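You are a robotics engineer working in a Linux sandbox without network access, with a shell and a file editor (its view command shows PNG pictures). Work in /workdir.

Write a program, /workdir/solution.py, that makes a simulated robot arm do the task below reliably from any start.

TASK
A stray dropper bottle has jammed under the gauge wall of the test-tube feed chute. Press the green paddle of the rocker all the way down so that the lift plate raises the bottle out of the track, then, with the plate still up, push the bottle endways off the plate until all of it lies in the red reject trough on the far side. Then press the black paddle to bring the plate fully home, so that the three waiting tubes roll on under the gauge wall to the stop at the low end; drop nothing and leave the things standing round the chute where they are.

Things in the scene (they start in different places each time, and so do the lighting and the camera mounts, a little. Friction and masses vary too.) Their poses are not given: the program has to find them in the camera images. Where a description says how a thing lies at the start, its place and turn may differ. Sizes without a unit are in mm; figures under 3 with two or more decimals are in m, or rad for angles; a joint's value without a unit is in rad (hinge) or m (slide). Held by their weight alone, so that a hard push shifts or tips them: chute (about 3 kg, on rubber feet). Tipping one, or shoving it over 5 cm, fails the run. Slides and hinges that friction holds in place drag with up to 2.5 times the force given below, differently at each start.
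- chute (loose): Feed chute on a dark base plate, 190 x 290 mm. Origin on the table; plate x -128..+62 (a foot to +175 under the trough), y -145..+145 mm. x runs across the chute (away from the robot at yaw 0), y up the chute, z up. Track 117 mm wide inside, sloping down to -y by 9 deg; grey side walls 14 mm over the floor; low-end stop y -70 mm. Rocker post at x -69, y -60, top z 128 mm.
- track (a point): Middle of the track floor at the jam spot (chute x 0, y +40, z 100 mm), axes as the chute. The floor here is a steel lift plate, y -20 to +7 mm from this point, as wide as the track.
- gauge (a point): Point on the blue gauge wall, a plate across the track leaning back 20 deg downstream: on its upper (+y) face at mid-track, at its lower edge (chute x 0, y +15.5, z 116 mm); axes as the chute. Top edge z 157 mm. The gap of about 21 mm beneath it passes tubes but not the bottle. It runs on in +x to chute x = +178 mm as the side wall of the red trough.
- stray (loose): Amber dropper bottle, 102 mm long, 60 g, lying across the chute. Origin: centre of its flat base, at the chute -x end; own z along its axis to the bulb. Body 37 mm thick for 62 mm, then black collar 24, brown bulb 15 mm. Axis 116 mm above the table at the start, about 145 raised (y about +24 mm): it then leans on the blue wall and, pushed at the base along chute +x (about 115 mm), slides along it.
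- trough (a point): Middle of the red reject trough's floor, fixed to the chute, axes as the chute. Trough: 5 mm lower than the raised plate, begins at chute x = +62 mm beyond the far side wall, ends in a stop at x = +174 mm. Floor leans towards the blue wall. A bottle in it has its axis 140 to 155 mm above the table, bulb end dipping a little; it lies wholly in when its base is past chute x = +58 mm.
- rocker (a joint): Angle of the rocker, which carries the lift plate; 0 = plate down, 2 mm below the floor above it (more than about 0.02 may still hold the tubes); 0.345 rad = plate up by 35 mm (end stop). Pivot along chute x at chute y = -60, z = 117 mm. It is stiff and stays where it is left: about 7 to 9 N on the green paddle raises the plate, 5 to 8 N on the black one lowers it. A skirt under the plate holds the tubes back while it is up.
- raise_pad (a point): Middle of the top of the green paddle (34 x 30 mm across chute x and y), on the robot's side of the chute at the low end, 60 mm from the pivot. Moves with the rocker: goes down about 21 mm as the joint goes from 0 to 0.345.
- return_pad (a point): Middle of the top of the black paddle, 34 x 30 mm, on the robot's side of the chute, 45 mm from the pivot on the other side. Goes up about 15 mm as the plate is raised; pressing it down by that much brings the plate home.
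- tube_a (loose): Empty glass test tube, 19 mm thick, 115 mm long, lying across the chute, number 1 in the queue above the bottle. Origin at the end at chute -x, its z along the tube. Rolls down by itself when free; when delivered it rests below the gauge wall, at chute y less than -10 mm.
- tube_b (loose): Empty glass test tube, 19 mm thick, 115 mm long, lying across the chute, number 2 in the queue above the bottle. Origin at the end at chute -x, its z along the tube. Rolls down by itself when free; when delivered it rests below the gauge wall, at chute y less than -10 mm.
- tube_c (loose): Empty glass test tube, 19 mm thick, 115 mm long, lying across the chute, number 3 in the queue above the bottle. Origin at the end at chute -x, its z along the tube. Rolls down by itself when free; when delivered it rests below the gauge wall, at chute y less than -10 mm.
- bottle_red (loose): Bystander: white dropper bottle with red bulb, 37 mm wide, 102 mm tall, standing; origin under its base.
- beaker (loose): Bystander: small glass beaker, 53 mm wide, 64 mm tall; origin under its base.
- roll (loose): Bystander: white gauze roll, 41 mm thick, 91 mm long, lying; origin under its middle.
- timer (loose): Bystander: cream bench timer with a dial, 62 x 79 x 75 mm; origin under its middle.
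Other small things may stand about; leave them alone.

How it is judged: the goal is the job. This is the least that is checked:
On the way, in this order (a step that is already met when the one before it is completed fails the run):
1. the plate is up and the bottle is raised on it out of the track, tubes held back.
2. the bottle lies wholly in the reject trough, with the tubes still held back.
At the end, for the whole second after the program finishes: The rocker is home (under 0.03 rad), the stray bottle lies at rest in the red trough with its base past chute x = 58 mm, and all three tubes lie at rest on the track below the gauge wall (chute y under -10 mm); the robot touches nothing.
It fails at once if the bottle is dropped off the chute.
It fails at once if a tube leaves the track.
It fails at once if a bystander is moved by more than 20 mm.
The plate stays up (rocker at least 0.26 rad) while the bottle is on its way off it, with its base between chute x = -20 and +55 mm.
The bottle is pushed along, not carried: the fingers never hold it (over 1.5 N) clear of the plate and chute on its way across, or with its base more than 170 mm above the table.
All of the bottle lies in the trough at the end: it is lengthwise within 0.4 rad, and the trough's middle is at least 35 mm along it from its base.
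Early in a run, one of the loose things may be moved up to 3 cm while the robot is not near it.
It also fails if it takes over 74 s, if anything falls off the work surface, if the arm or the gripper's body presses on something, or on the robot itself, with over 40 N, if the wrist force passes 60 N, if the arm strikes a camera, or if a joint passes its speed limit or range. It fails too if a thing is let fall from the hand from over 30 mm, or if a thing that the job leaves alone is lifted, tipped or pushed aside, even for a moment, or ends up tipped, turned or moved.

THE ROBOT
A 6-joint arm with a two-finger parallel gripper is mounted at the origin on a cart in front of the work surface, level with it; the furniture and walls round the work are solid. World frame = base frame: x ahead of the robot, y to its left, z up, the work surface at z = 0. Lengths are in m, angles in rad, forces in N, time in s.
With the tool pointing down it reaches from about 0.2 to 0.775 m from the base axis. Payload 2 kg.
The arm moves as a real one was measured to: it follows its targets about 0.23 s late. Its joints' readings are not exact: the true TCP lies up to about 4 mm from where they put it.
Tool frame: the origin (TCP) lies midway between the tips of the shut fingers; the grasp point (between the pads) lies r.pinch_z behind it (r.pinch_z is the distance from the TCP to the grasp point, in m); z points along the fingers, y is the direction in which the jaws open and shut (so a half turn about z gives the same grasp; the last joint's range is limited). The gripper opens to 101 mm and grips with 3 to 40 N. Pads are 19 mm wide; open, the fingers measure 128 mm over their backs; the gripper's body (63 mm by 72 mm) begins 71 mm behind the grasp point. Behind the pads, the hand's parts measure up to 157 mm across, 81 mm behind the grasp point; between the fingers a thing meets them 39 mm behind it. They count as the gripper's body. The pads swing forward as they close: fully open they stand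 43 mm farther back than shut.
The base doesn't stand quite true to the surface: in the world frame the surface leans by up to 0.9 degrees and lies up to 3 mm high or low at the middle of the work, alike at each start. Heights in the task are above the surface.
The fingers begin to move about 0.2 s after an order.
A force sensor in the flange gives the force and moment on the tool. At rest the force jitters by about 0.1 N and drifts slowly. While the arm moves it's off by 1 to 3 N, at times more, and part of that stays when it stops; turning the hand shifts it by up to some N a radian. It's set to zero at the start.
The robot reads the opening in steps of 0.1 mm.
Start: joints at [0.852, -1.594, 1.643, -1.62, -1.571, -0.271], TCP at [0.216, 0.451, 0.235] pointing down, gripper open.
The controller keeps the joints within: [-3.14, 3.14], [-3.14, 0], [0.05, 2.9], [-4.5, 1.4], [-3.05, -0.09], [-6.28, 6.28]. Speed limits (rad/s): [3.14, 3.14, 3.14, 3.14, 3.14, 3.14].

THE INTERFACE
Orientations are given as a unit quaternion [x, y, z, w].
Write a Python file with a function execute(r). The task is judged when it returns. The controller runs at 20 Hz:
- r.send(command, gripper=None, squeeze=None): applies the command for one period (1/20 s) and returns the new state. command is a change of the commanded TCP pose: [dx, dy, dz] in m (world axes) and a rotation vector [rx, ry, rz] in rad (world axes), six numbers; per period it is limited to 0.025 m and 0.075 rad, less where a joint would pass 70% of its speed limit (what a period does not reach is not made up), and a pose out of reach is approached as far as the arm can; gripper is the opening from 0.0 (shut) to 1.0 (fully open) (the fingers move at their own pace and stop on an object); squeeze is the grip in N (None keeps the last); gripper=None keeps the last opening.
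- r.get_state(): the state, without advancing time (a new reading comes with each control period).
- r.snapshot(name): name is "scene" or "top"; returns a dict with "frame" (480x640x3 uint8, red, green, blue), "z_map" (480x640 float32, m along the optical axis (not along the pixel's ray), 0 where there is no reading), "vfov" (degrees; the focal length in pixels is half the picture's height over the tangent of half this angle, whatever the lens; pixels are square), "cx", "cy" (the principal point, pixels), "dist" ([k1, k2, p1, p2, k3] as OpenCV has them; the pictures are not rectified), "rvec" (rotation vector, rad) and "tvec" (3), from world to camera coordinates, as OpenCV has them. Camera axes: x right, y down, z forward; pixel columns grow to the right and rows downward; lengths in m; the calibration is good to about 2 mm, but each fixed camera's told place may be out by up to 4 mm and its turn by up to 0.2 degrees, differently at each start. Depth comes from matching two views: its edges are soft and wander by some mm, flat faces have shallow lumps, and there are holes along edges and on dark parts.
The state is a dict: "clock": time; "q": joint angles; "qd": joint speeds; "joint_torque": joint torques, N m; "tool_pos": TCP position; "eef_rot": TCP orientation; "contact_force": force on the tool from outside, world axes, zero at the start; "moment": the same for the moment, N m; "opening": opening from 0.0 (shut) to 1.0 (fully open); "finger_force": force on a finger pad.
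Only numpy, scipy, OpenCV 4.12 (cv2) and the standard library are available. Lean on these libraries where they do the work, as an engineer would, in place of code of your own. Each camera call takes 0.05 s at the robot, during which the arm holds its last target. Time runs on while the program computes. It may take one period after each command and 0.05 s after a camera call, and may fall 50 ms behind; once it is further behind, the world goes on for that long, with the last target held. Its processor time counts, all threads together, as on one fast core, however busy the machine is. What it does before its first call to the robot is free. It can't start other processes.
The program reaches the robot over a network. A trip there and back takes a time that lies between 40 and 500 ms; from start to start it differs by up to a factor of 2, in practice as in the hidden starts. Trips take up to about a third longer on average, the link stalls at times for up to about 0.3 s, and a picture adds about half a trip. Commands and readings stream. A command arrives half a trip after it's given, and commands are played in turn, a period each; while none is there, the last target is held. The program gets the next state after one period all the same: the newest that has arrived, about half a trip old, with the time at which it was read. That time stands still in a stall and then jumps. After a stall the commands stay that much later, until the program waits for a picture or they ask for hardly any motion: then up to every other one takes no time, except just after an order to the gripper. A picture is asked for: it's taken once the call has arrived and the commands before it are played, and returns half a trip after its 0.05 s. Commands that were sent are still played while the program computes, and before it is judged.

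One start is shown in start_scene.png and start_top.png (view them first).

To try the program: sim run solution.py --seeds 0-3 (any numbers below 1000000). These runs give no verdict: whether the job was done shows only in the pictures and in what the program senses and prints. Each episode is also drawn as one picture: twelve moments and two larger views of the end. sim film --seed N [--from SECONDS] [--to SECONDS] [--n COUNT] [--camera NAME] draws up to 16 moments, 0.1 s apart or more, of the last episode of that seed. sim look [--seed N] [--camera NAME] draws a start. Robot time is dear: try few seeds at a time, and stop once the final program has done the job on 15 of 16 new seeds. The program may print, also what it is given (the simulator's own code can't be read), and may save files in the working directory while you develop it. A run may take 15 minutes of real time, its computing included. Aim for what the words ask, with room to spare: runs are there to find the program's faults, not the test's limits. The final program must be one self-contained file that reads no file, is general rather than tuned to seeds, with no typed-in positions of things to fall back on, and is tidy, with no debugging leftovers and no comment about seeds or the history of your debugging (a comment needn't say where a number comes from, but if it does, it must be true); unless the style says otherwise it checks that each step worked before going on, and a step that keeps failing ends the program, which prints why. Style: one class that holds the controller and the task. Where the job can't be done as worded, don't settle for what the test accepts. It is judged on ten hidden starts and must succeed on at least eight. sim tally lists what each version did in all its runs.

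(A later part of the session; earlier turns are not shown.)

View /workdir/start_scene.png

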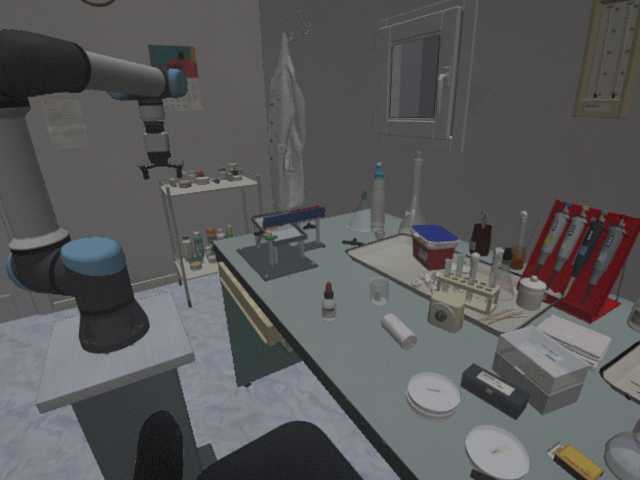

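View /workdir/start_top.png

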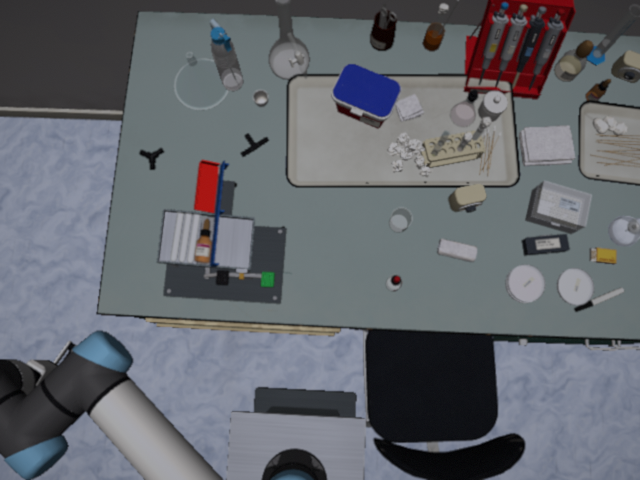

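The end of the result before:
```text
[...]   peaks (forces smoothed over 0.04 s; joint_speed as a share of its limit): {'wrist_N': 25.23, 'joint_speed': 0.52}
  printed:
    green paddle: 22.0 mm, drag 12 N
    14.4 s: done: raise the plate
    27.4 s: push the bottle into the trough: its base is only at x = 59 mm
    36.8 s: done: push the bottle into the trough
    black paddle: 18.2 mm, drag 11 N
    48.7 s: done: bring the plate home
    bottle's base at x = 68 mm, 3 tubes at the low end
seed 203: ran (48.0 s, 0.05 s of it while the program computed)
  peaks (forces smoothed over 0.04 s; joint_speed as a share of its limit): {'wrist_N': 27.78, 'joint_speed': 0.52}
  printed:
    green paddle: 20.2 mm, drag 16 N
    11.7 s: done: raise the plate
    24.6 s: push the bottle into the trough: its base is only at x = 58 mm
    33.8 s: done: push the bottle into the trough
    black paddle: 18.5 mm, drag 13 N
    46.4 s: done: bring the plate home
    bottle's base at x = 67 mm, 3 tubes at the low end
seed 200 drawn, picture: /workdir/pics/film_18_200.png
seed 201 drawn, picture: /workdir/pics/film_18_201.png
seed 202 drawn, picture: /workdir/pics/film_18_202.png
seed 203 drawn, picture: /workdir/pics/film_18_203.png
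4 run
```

```bash
cd /workdir; sim run solution.py --seeds 204-209
```

```text
seed 204: ran (51.17 s, 0.17 s of it while the program computed)
  peaks (forces smoothed over 0.04 s; joint_speed as a share of its limit): {'wrist_N': 27.08, 'joint_speed': 0.52}
  printed:
    green paddle: 23.7 mm, drag 15 N
    14.4 s: done: raise the plate
    27.5 s: push the bottle into the trough: its base is only at x = 61 mm
    36.9 s: done: push the bottle into the trough
    black paddle: 18.3 mm, drag 15 N
    49.5 s: done: bring the plate home
    bottle's base at x = 68 mm, 3 tubes at the low end
seed 205: ran (47.99 s, 0.05 s of it while the program computed)
  peaks (forces smoothed over 0.04 s; joint_speed as a share of its limit): {'wrist_N': 23.47, 'joint_speed': 0.52}
  printed:
    green paddle: 22.4 mm, drag 12 N
    11.9 s: done: raise the plate
    24.8 s: push the bottle into the trough: its base is only at x = 56 mm
    34.1 s: done: push the bottle into the trough
    black paddle: 18.3 mm, drag 10 N
    46.4 s: done: bring the plate home
    bottle's base at x = 68 mm, 3 tubes at the low end
seed 206: ran (48.24 s, 0.1 s of it while the program computed)
  peaks (forces smoothed over 0.04 s; joint_speed as a share of its limit): {'wrist_N': 29.45, 'joint_speed': 0.53}
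  printed:
    green paddle: 21.9 mm, drag 17 N
    12.0 s: done: raise the plate
    24.7 s: push the bottle into the trough: its base is only at x = 57 mm
    34.0 s: done: push the bottle into the trough
    black paddle: 18.1 mm, drag 15 N
    46.6 s: done: bring the plate home
    bottle's base at x = 67 mm, 3 tubes at the low end
seed 207: ran (50.08 s, 0.15 s of it while the program computed)
  peaks (forces smoothed over 0.04 s; joint_speed as a share of its limit): {'wrist_N': 25.37, 'joint_speed': 0.52}
  printed:
    green paddle: 21.7 mm, drag 13 N
    13.3 s: done: raise the plate
    26.4 s: push the bottle into the trough: its base is only at x = 53 mm
    36.2 s: done: push the bottle into the trough
    black paddle: 17.7 mm, drag 10 N
    48.4 s: done: bring the plate home
    bottle's base at x = 66 mm, 3 tubes at the low end
seed 208: ran (47.32 s)
  peaks (forces smoothed over 0.04 s; joint_speed as a share of its limit): {'wrist_N': 22.69, 'joint_speed': 0.51}
  printed:
    green paddle: 21.1 mm, drag 11 N
    12.2 s: done: raise the plate
    24.9 s: push the bottle into the trough: its base is only at x = 58 mm
    34.0 s: done: push the bottle into the trough
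    black paddle: 18.1 mm, drag 9 N
    45.8 s: done: bring the plate home
    bottle's base at x = 67 mm, 3 tubes at the low end
seed 209: ran (46.63 s)
  peaks (forces smoothed over 0.04 s; joint_speed as a share of its limit): {'wrist_N': 27.05, 'joint_speed': 0.54}
  printed:
    green paddle: 22.3 mm, drag 15 N
    11.2 s: done: raise the plate
    24.1 s: push the bottle into the trough: its base is only at x = 58 mm
    33.3 s: done: push the bottle into the trough
    black paddle: 18.1 mm, drag 14 N
    45.1 s: done: bring the plate home
    bottle's base at x = 68 mm, 3 tubes at the low end
seed 204 drawn, picture: /workdir/pics/film_24_204.png
seed 205 drawn, picture: /workdir/pics/film_24_205.png
seed 206 drawn, picture: /workdir/pics/film_24_206.png
seed 207 drawn, picture: /workdir/pics/film_24_207.png
seed 208 drawn, picture: /workdir/pics/film_24_208.png
seed 209 drawn, picture: /workdir/pics/film_24_209.png
6 run
```

```bash
cd /workdir; cat solution.py > shift.py; cat >> shift.py <<'E'

class Shifted:
    def __init__(s,r): s.r=r; s.n=0; s.send=r.send; s.get_state=r.get_state
    def snapshot(s,name):
        p=dict(s.r.snapshot(name)); s.n+=1
        if s.n==1:
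            for k in ('frame','z_map'): p[k]=np.roll(p[k],12,1)
        return p
def execute(r): ChuteClearer(Shifted(r)).run()
E
sim run shift.py --seeds 5; sim run solution.py --seeds 210-215
python3 - <<'E'
import cv2,glob,numpy as np
ims=[]
for s in range(200,216):
    im=cv2.imread(glob.glob(f'pics/film_*_{s}.png')[0])[675:,:600][110:340,90:480]
    im=cv2.resize(im,None,fx=1.3,fy=1.3,interpolation=cv2.INTER_CUBIC); cv2.putText(im,str(s),(5,20),0,.7,(0,255,255),2); ims.append(im)
cv2.imwrite('a.png',np.vstack([np.hstack(ims[i:i+4]) for i in range(0,16,4)]))
E
```

View /workdir/a.png

```text
seed 5: ran (52.24 s, 0.05 s of it while the program computed)
  peaks (forces smoothed over 0.04 s; joint_speed as a share of its limit): {'wrist_N': 24.07, 'joint_speed': 0.52}
  printed:
    the scene has changed: looking again
    green paddle: 22.0 mm, drag 13 N
    15.2 s: done: raise the plate
    28.4 s: push the bottle into the trough: its base is only at x = 60 mm
    37.8 s: done: push the bottle into the trough
    black paddle: 18.3 mm, drag 10 N
    50.6 s: done: bring the plate home
    bottle's base at x = 67 mm, 3 tubes at the low end
seed 5 drawn, picture: /workdir/pics/film_25_5.png
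1 run
seed 210: ran (49.83 s)
  peaks (forces smoothed over 0.04 s; joint_speed as a share of its limit): {'wrist_N': 20.67, 'joint_speed': 0.52}
  printed:
    green paddle: 24.3 mm, drag 8 N
    14.2 s: done: raise the plate
    27.2 s: push the bottle into the trough: its base is only at x = 57 mm
    36.7 s: done: push the bottle into the trough
    black paddle: 17.8 mm, drag 7 N
    48.3 s: done: bring the plate home
    bottle's base at x = 68 mm, 3 tubes at the low end
seed 211: ran (48.31 s)
  peaks (forces smoothed over 0.04 s; joint_speed as a share of its limit): {'wrist_N': 21.53, 'joint_speed': 0.53}
  printed:
    green paddle: 23.1 mm, drag 10 N
    12.5 s: done: raise the plate
    25.3 s: push the bottle into the trough: its base is only at x = 57 mm
    34.6 s: done: push the bottle into the trough
    black paddle: 18.2 mm, drag 9 N
    46.8 s: done: bring the plate home
    bottle's base at x = 68 mm, 3 tubes at the low end
seed 212: ran (48.6 s, 0.05 s of it while the program computed)
  peaks (forces smoothed over 0.04 s; joint_speed as a share of its limit): {'wrist_N': 22.04, 'joint_speed': 0.52}
  printed:
    green paddle: 21.7 mm, drag 10 N
    12.7 s: done: raise the plate
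    25.7 s: push the bottle into the trough: its base is only at x = 60 mm
    35.0 s: done: push the bottle into the trough
    black paddle: 18.2 mm, drag 7 N
    47.0 s: done: bring the plate home
    bottle's base at x = 67 mm, 3 tubes at the low end
seed 213: ran (49.51 s, 0.05 s of it while the program computed)
  peaks (forces smoothed over 0.04 s; joint_speed as a share of its limit): {'wrist_N': 29.63, 'joint_speed': 0.53}
  printed:
    green paddle: 21.1 mm, drag 17 N
    11.7 s: done: raise the plate
    24.8 s: push the bottle into the trough: its base is only at x = 55 mm
    34.4 s: done: push the bottle into the trough
    black paddle: 18.6 mm, drag 13 N
    47.9 s: done: bring the plate home
    bottle's base at x = 67 mm, 3 tubes at the low end
seed 214: ran (48.9 s)
  peaks (forces smoothed over 0.04 s; joint_speed as a share of its limit): {'wrist_N': 27.03, 'joint_speed': 0.52}
  printed:
    green paddle: 22.5 mm, drag 16 N
    12.8 s: done: raise the plate
    25.8 s: push the bottle into the trough: its base is only at x = 57 mm
    35.0 s: done: push the bottle into the trough
    black paddle: 18.2 mm, drag 14 N
    47.4 s: done: bring the plate home
    bottle's base at x = 67 mm, 3 tubes at the low end
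seed 215: ran (48.57 s)
  peaks (forces smoothed over 0.04 s; joint_speed as a share of its limit): {'wrist_N': 29.6, 'joint_speed': 0.53}
  printed:
    green paddle: 21.7 mm, drag 17 N
    12.6 s: done: raise the plate
    25.3 s: push the bottle into the trough: its base is only at x = 57 mm
    34.6 s: done: push the bottle into the trough
    black paddle: 18.1 mm, drag 15 N
    47.0 s: done: bring the plate home
    bottle's base at x = 67 mm, 3 tubes at the low end
seed 210 drawn, picture: /workdir/pics/film_31_210.png
seed 211 drawn, picture: /workdir/pics/film_31_211.png
seed 212 drawn, picture: /workdir/pics/film_31_212.png
seed 213 drawn, picture: /workdir/pics/film_31_213.png
seed 214 drawn, picture: /workdir/pics/film_31_214.png
seed 215 drawn, picture: /workdir/pics/film_31_215.png
6 run
```

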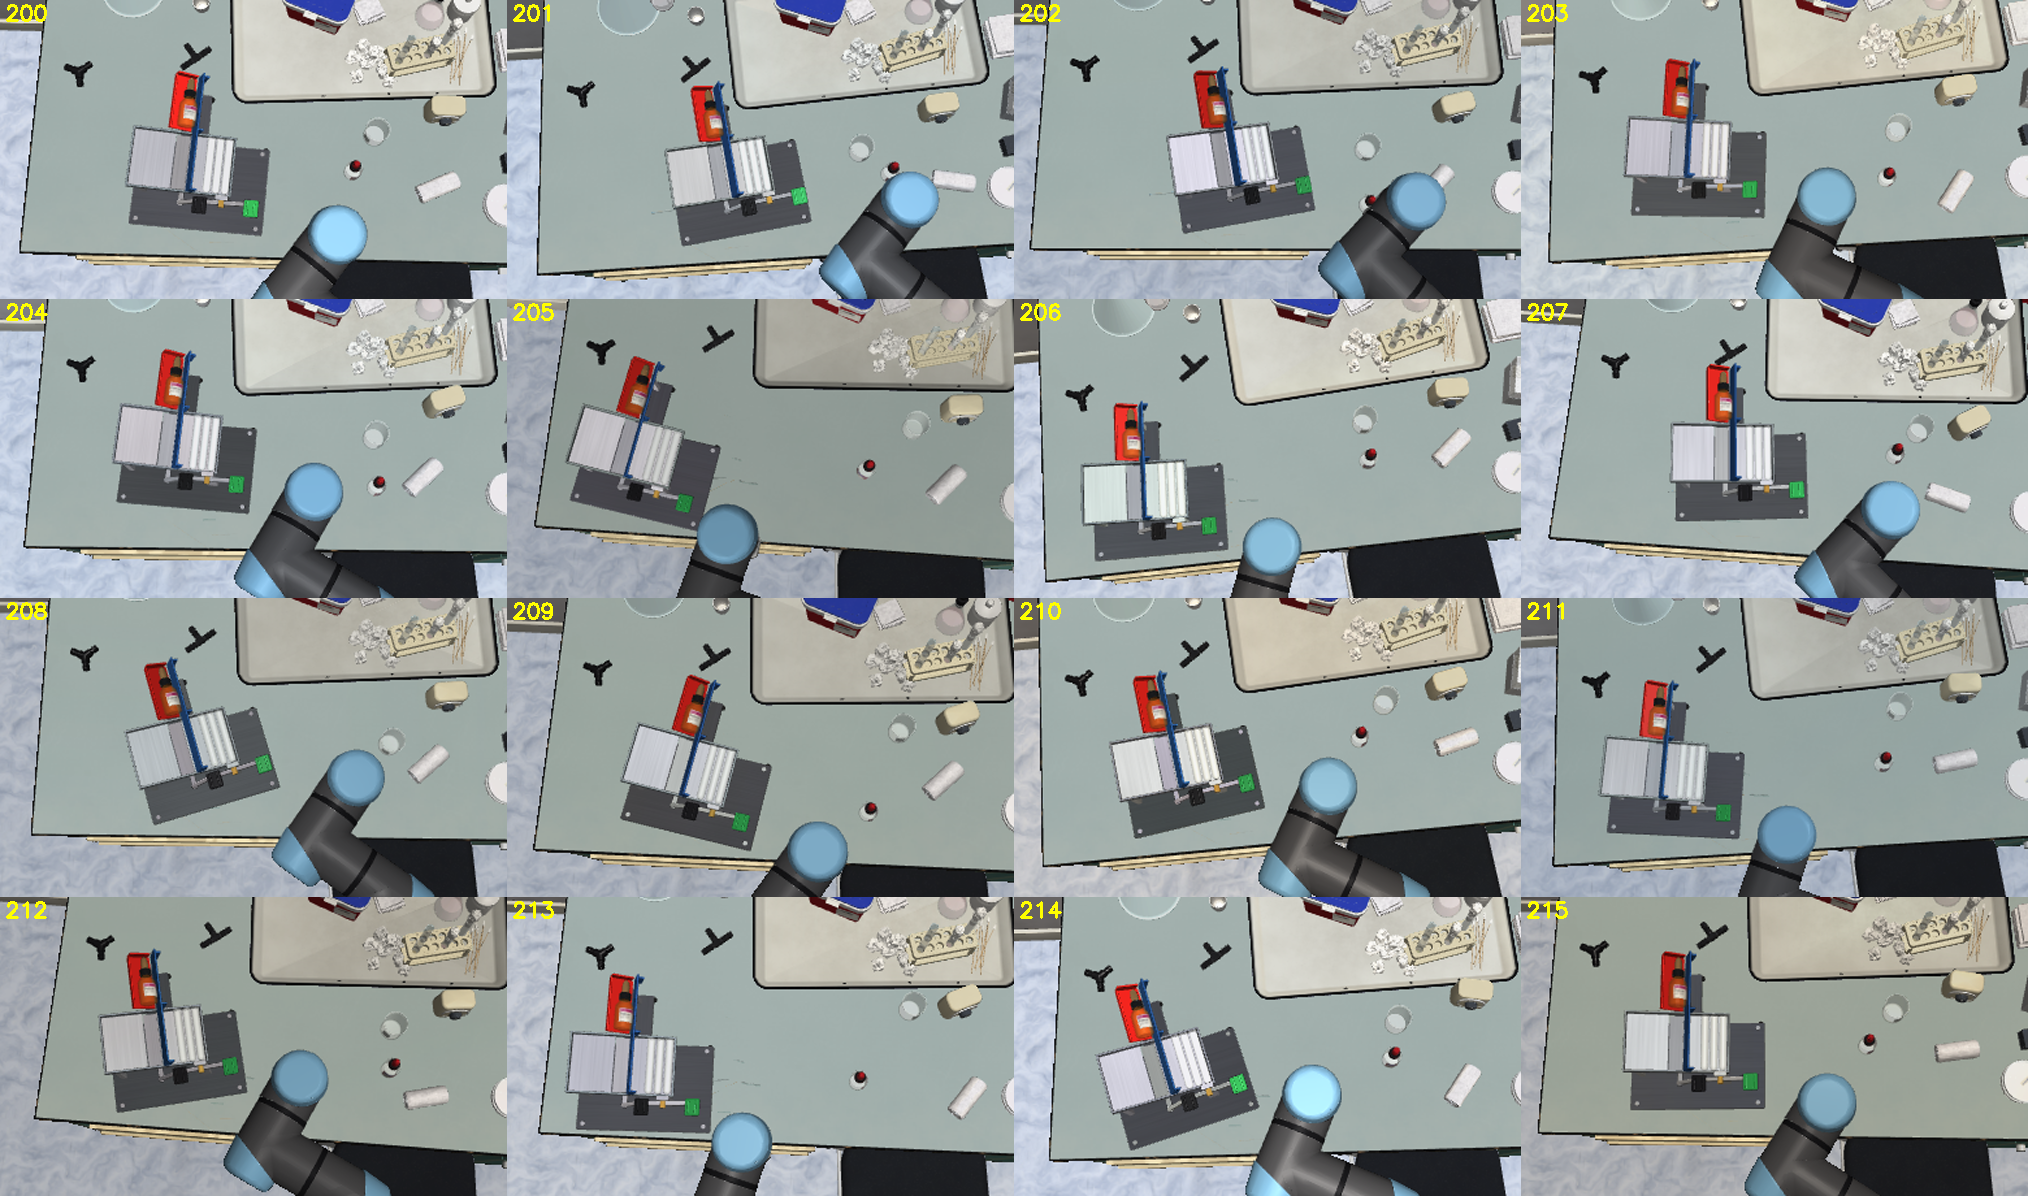

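```bash
cd /workdir; mkdir -p dev; mv grab.py v*.py lib.py exp1.py off.py tail.py dbg.py shift.py a.png b.png data dev/; rm -rf __pycache__; sim tally; sed -n 1,215p solution.py; ls
```

```text
version 1, grab.py: 6 runs, on seeds 0-5; peak wrist force 0 N, highest fall 0 mm, largest shift of a thing to be left alone 1 mm
version 2, exp1.py: 1 runs, on seeds 0; peak wrist force 56 N, highest fall 0 mm, largest shift of a thing to be left alone 0 mm
version 3, dbg.py: 3 runs, on seeds 0-2; peak wrist force 29 N, highest fall 1 mm, largest shift of a thing to be left alone 0 mm
version 4, solution.py: 4 runs, on seeds 100-103; peak wrist force 27 N, highest fall 1 mm, largest shift of a thing to be left alone 0 mm
version 5, solution.py as it stands: 16 runs, on seeds 200-215; peak wrist force 30 N, highest fall 1 mm, largest shift of a thing to be left alone 0 mm
version 6, shift.py: 1 runs, on seeds 5; peak wrist force 24 N, highest fall 0 mm, largest shift of a thing to be left alone 0 mm
"""Clear the jammed dropper bottle from the test-tube feed chute.

The top camera locates the chute by its coloured parts and the outline of its base plate.
The shut fingers then press the green paddle, push the bottle into the trough and press
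the black paddle. Each step is checked in a new picture before the next one begins.

Units are m, rad, N and s. Places are in the chute's frame unless they are called world.
"""
import cv2
import numpy as np
from scipy.ndimage import map_coordinates, uniform_filter1d
from scipy.optimize import least_squares
from scipy.spatial.transform import Rotation

PERIOD = 0.05
TRIES = 3

# The chute
GREEN_PAD = np.array([-0.085, -0.120, 0.133])    # plate down
TROUGH = np.array([0.120, 0.038, 0.127])
ROCKER_SWING = 0.345
GREEN_STROKE = 0.0213        # of fingertips on the middle of the green paddle
GREEN_MID_STROKE_Z = 0.125   # their height half way through it
PLATE_TOP_Z = 0.007          # of the base plate
PLATE_EDGES = [              # parts of its outline that show from above: from, to, outward
    ((-0.128, -0.130), (-0.128, 0.130), (-1, 0)),
    ((-0.115, -0.145), (0.045, -0.145), (0, -1)),
    ((0.062, -0.125), (0.062, -0.075), (1, 0)),
    ((-0.115, 0.145), (-0.070, 0.145), (0, 1)),
]
TUBE_SLOTS_Y = (-0.060, -0.041, -0.022)          # delivered tubes, against the low-end stop

# The paddles. touch: where the fingertips meet it; doubt: how much lower that may be;
# drift: its travel in y per unit of descent; free: the part of its stroke that is surely clear
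# of the end stop; turn: of the hand, 0 with the jaws along y (knuckles clear of the gauge wall).
PADDLES = {
    "green": dict(touch=(-0.085, -0.119, 0.135), doubt=0.012, drift=-0.12, free=0.016,
                  turn=np.pi / 2),
    "black": dict(touch=(-0.089, -0.011, 0.133), doubt=0.001, drift=0.12, free=0.013, turn=0.0),
}
HOVER = 0.018                # a press starts this far over the paddle

# The bottle and its push
COLLAR_FROM_BASE = 0.068
BOTTLE_AXIS_Y, BOTTLE_AXIS_Z = 0.024, 0.142      # on the raised plate or in the trough
RAISED_TOP_Z = 0.148         # its top is at 0.134 in the track and 0.163 on the raised plate
PUSH_Y, PUSH_Z = 0.028, 0.140
FIRST_PUSH_X = 0.061         # leaves room for the camera's and the arm's errors
GOAL_X = 0.066               # the base is in the trough from 0.062; the bulb stops it at 0.072
ACCEPT_X = 0.064

# The arm
FINGER_HALF = 0.0135         # TCP to the back of a shut finger
TRAVEL_Z = 0.195
PARK_OFFSET = np.array([-0.08, -0.13, 0.0])      # world, from the green paddle; out of the picture
SERVO_STIFFNESS = 21e3       # N/m


class ChuteClearer:
    """The arm's controller, the vision and the task."""

    def __init__(self, robot):
        self.robot = robot
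        self.state = robot.get_state()
        self.target = np.array(self.state["tool_pos"], float)
        self.attitude = Rotation.from_quat(self.state["eef_rot"])
        self.picture = None                      # the one the chute was last located in
        self.origin = self.axes = None           # the chute's frame, as the camera sees it
        self.correction = np.zeros(3)            # from the camera's places to the arm's, by touch
        self.push_error = 0.0                    # bottle's x less fingers' x, found by a push
        self.pushed_to = None                    # fingers' x at the end of the last push
        self.presses = {}                        # paddle: (height of first touch, last force)

    # ------------------------------------------------------------------ the task

    def run(self):
        self.send(self.target, gripper=0.0, squeeze=40.0)
        self.survey()
        self.step("raise the plate", lambda: self.press("green"), self.raise_fault)
        self.step("push the bottle into the trough", self.push_bottle, self.push_fault)
        self.step("bring the plate home", lambda: self.press("black"), self.home_fault)
        print(f"bottle's base at x = {self.bottle_base() * 1e3:.0f} mm, "
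              f"{self.tubes_delivered()} tubes at the low end")

    def step(self, name, action, find_fault):
        """Act, stand back and look; repeat while either of them reports a fault."""
        for _ in range(TRIES):
            fault = action()
            self.park()
            self.survey()
            fault = fault or find_fault()
            if not fault:
                print(f"{self.state['clock']:.1f} s: done: {name}")
                return
            print(f"{self.state['clock']:.1f} s: {name}: {fault}")
        raise RuntimeError(f"could not {name}: {fault}")

    def raise_fault(self):
        if not self.plate_is_up():
            return "the green paddle is not down"
        if not self.height_in((-0.035, -0.010), (0.018, 0.034)) > RAISED_TOP_Z:
            return "the bottle is not raised"
        return None

    def push_fault(self):
        if not self.plate_is_up():
            raise RuntimeError("the plate sank during the push")
        base = self.bottle_base()
        return None if base >= ACCEPT_X else f"its base is only at x = {base * 1e3:.0f} mm"

    def home_fault(self):
        if self.plate_is_up():
            return "the green paddle is still down"
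        if self.bottle_base() < 0.060:
            raise RuntimeError("the bottle has left the trough")
        for _ in range(TRIES):
            if self.tubes_delivered() == len(TUBE_SLOTS_Y):
                return None
            self.hold(0.7)
            self.survey()
        return f"only {self.tubes_delivered()} tubes reached the low end"

    def press(self, name):
        """Press a paddle to its end stop. Returns what went wrong, if anything.

        The stop is stiff and the readings come late, so near it the target may lead the
        measured height only by what the paddle's drag needs, and a little more.
        """
        pad = PADDLES[name]
        down = np.array([0.0, pad["drift"], -1.0])
        self.approach(pad["touch"] - HOVER * down, pad["turn"])
        direction = self.axes @ down
        start = self.target.copy()
        start_z, rest_force = self.state["tool_pos"][2], self.state["contact_force"][2]
        touch_z, earlier_force = self.presses.get(name, (start_z, 0.0))
        depths, forces = [], []
        command, fault = 0.0, f"no end stop was felt under the {name} paddle"
        while command < 0.055:
            depth = start_z - self.state["tool_pos"][2]
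            force = self.state["contact_force"][2] - rest_force
            depths.append(depth)
            forces.append(force)
            if force < 2.5 and name not in self.presses:
                touch_z = start_z - depth
            free_depth = min(start_z - touch_z, HOVER + pad["doubt"]) + pad["free"]
            behind = np.array(depths) < depth - 0.0006
            drag = max(np.array(forces)[behind].max(initial=0.0), earlier_force)
            if depth > free_depth and force > drag + 8.0:
                fault = None
                break
            if force > 36.0:
                fault = None if depth > free_depth else f"the {name} paddle is blocked"
                break
            reach = max(min(depth + 0.006, free_depth), depth + drag / SERVO_STIFFNESS + 0.0007)
            command += np.clip(reach - command, 0.00002, 0.0007)
            self.send(start + command * direction)
        stop_z = start_z - depth
        self.send(start + (depth - 0.002) * direction)
        self.move(start, speed=0.12)
        if not fault:
            if name == "green":
                self.calibrate(touch_z, stop_z)
            self.presses[name] = (touch_z, force - 4.0)
            print(f"{name} paddle: {(touch_z - stop_z) * 1e3:.1f} mm, drag {drag:.0f} N")
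        return fault

    def calibrate(self, touch_z, stop_z):
        """Correct the arm's aim from the green paddle's stroke.

        Its middle gives the error in height. Its length gives the fingers' distance from the
        pivot, and so the error in y; a shift towards the gauge wall is trusted less.
        """
        extra_lever = (touch_z - stop_z - GREEN_STROKE) / ROCKER_SWING
        seen_z = self.to_world([*GREEN_PAD[:2], GREEN_MID_STROKE_Z])[2]
        self.correction[1] = np.clip(extra_lever, -0.003, 0.007)
        self.correction[2] = (touch_z + stop_z) / 2 - seen_z

    def push_bottle(self):
        """Push the bottle by its base along the gauge wall. Returns what went wrong, if anything.

        The first push stops short. Where the bottle then lies tells the error between the
        arm and the camera, so that a second push can finish without ramming the end stop.
        """
        base = self.bottle_base()
        first = base < 0.0 or self.pushed_to is None
        goal = FIRST_PUSH_X if first else GOAL_X
        if not first:
            self.push_error = np.clip(base - self.pushed_to, -0.015, 0.015)

        def fingers_behind(x, z=PUSH_Z):
            return np.array([x - self.push_error - FINGER_HALF, PUSH_Y, z])

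        entry = base - (0.016 if first else 0.008)
        self.approach(fingers_behind(entry, 0.175), np.pi / 2)
        rest_force = np.array(self.state["contact_force"])
        legs = [(entry, 0.05), (max(entry, goal - 0.012), 0.045), (goal, 0.015)]
        clear = all(self.move(self.to_arm(fingers_behind(x)), speed=speed, guard=rest_force)
                    for x, speed in legs) and self.settle(guard=rest_force)
        reached = self.target if clear else np.array(self.state["tool_pos"])
        self.pushed_to = self.to_chute(reached)[0] + FINGER_HALF
        self.move(reached - 0.006 * self.axes[:, 0], speed=0.06)
        if not clear and self.pushed_to < goal - 0.012:
            return "the fingers met resistance"
        return None

    def approach(self, place, turn):
        """Come to rest at a place over the chute, making sure that it has not been moved."""
        for _ in range(TRIES):
            attitude = Rotation.from_euler("xz", [np.pi, self.yaw() + turn])
            self.move(self.to_arm([place[0], place[1], TRAVEL_Z]), attitude)
            if self.chute_unmoved():
                self.move(self.to_arm(place), speed=0.12)
                self.settle()
                return
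            print("the scene has changed: looking again")
dev
pics
solution.py
start_scene.png
start_top.png
```

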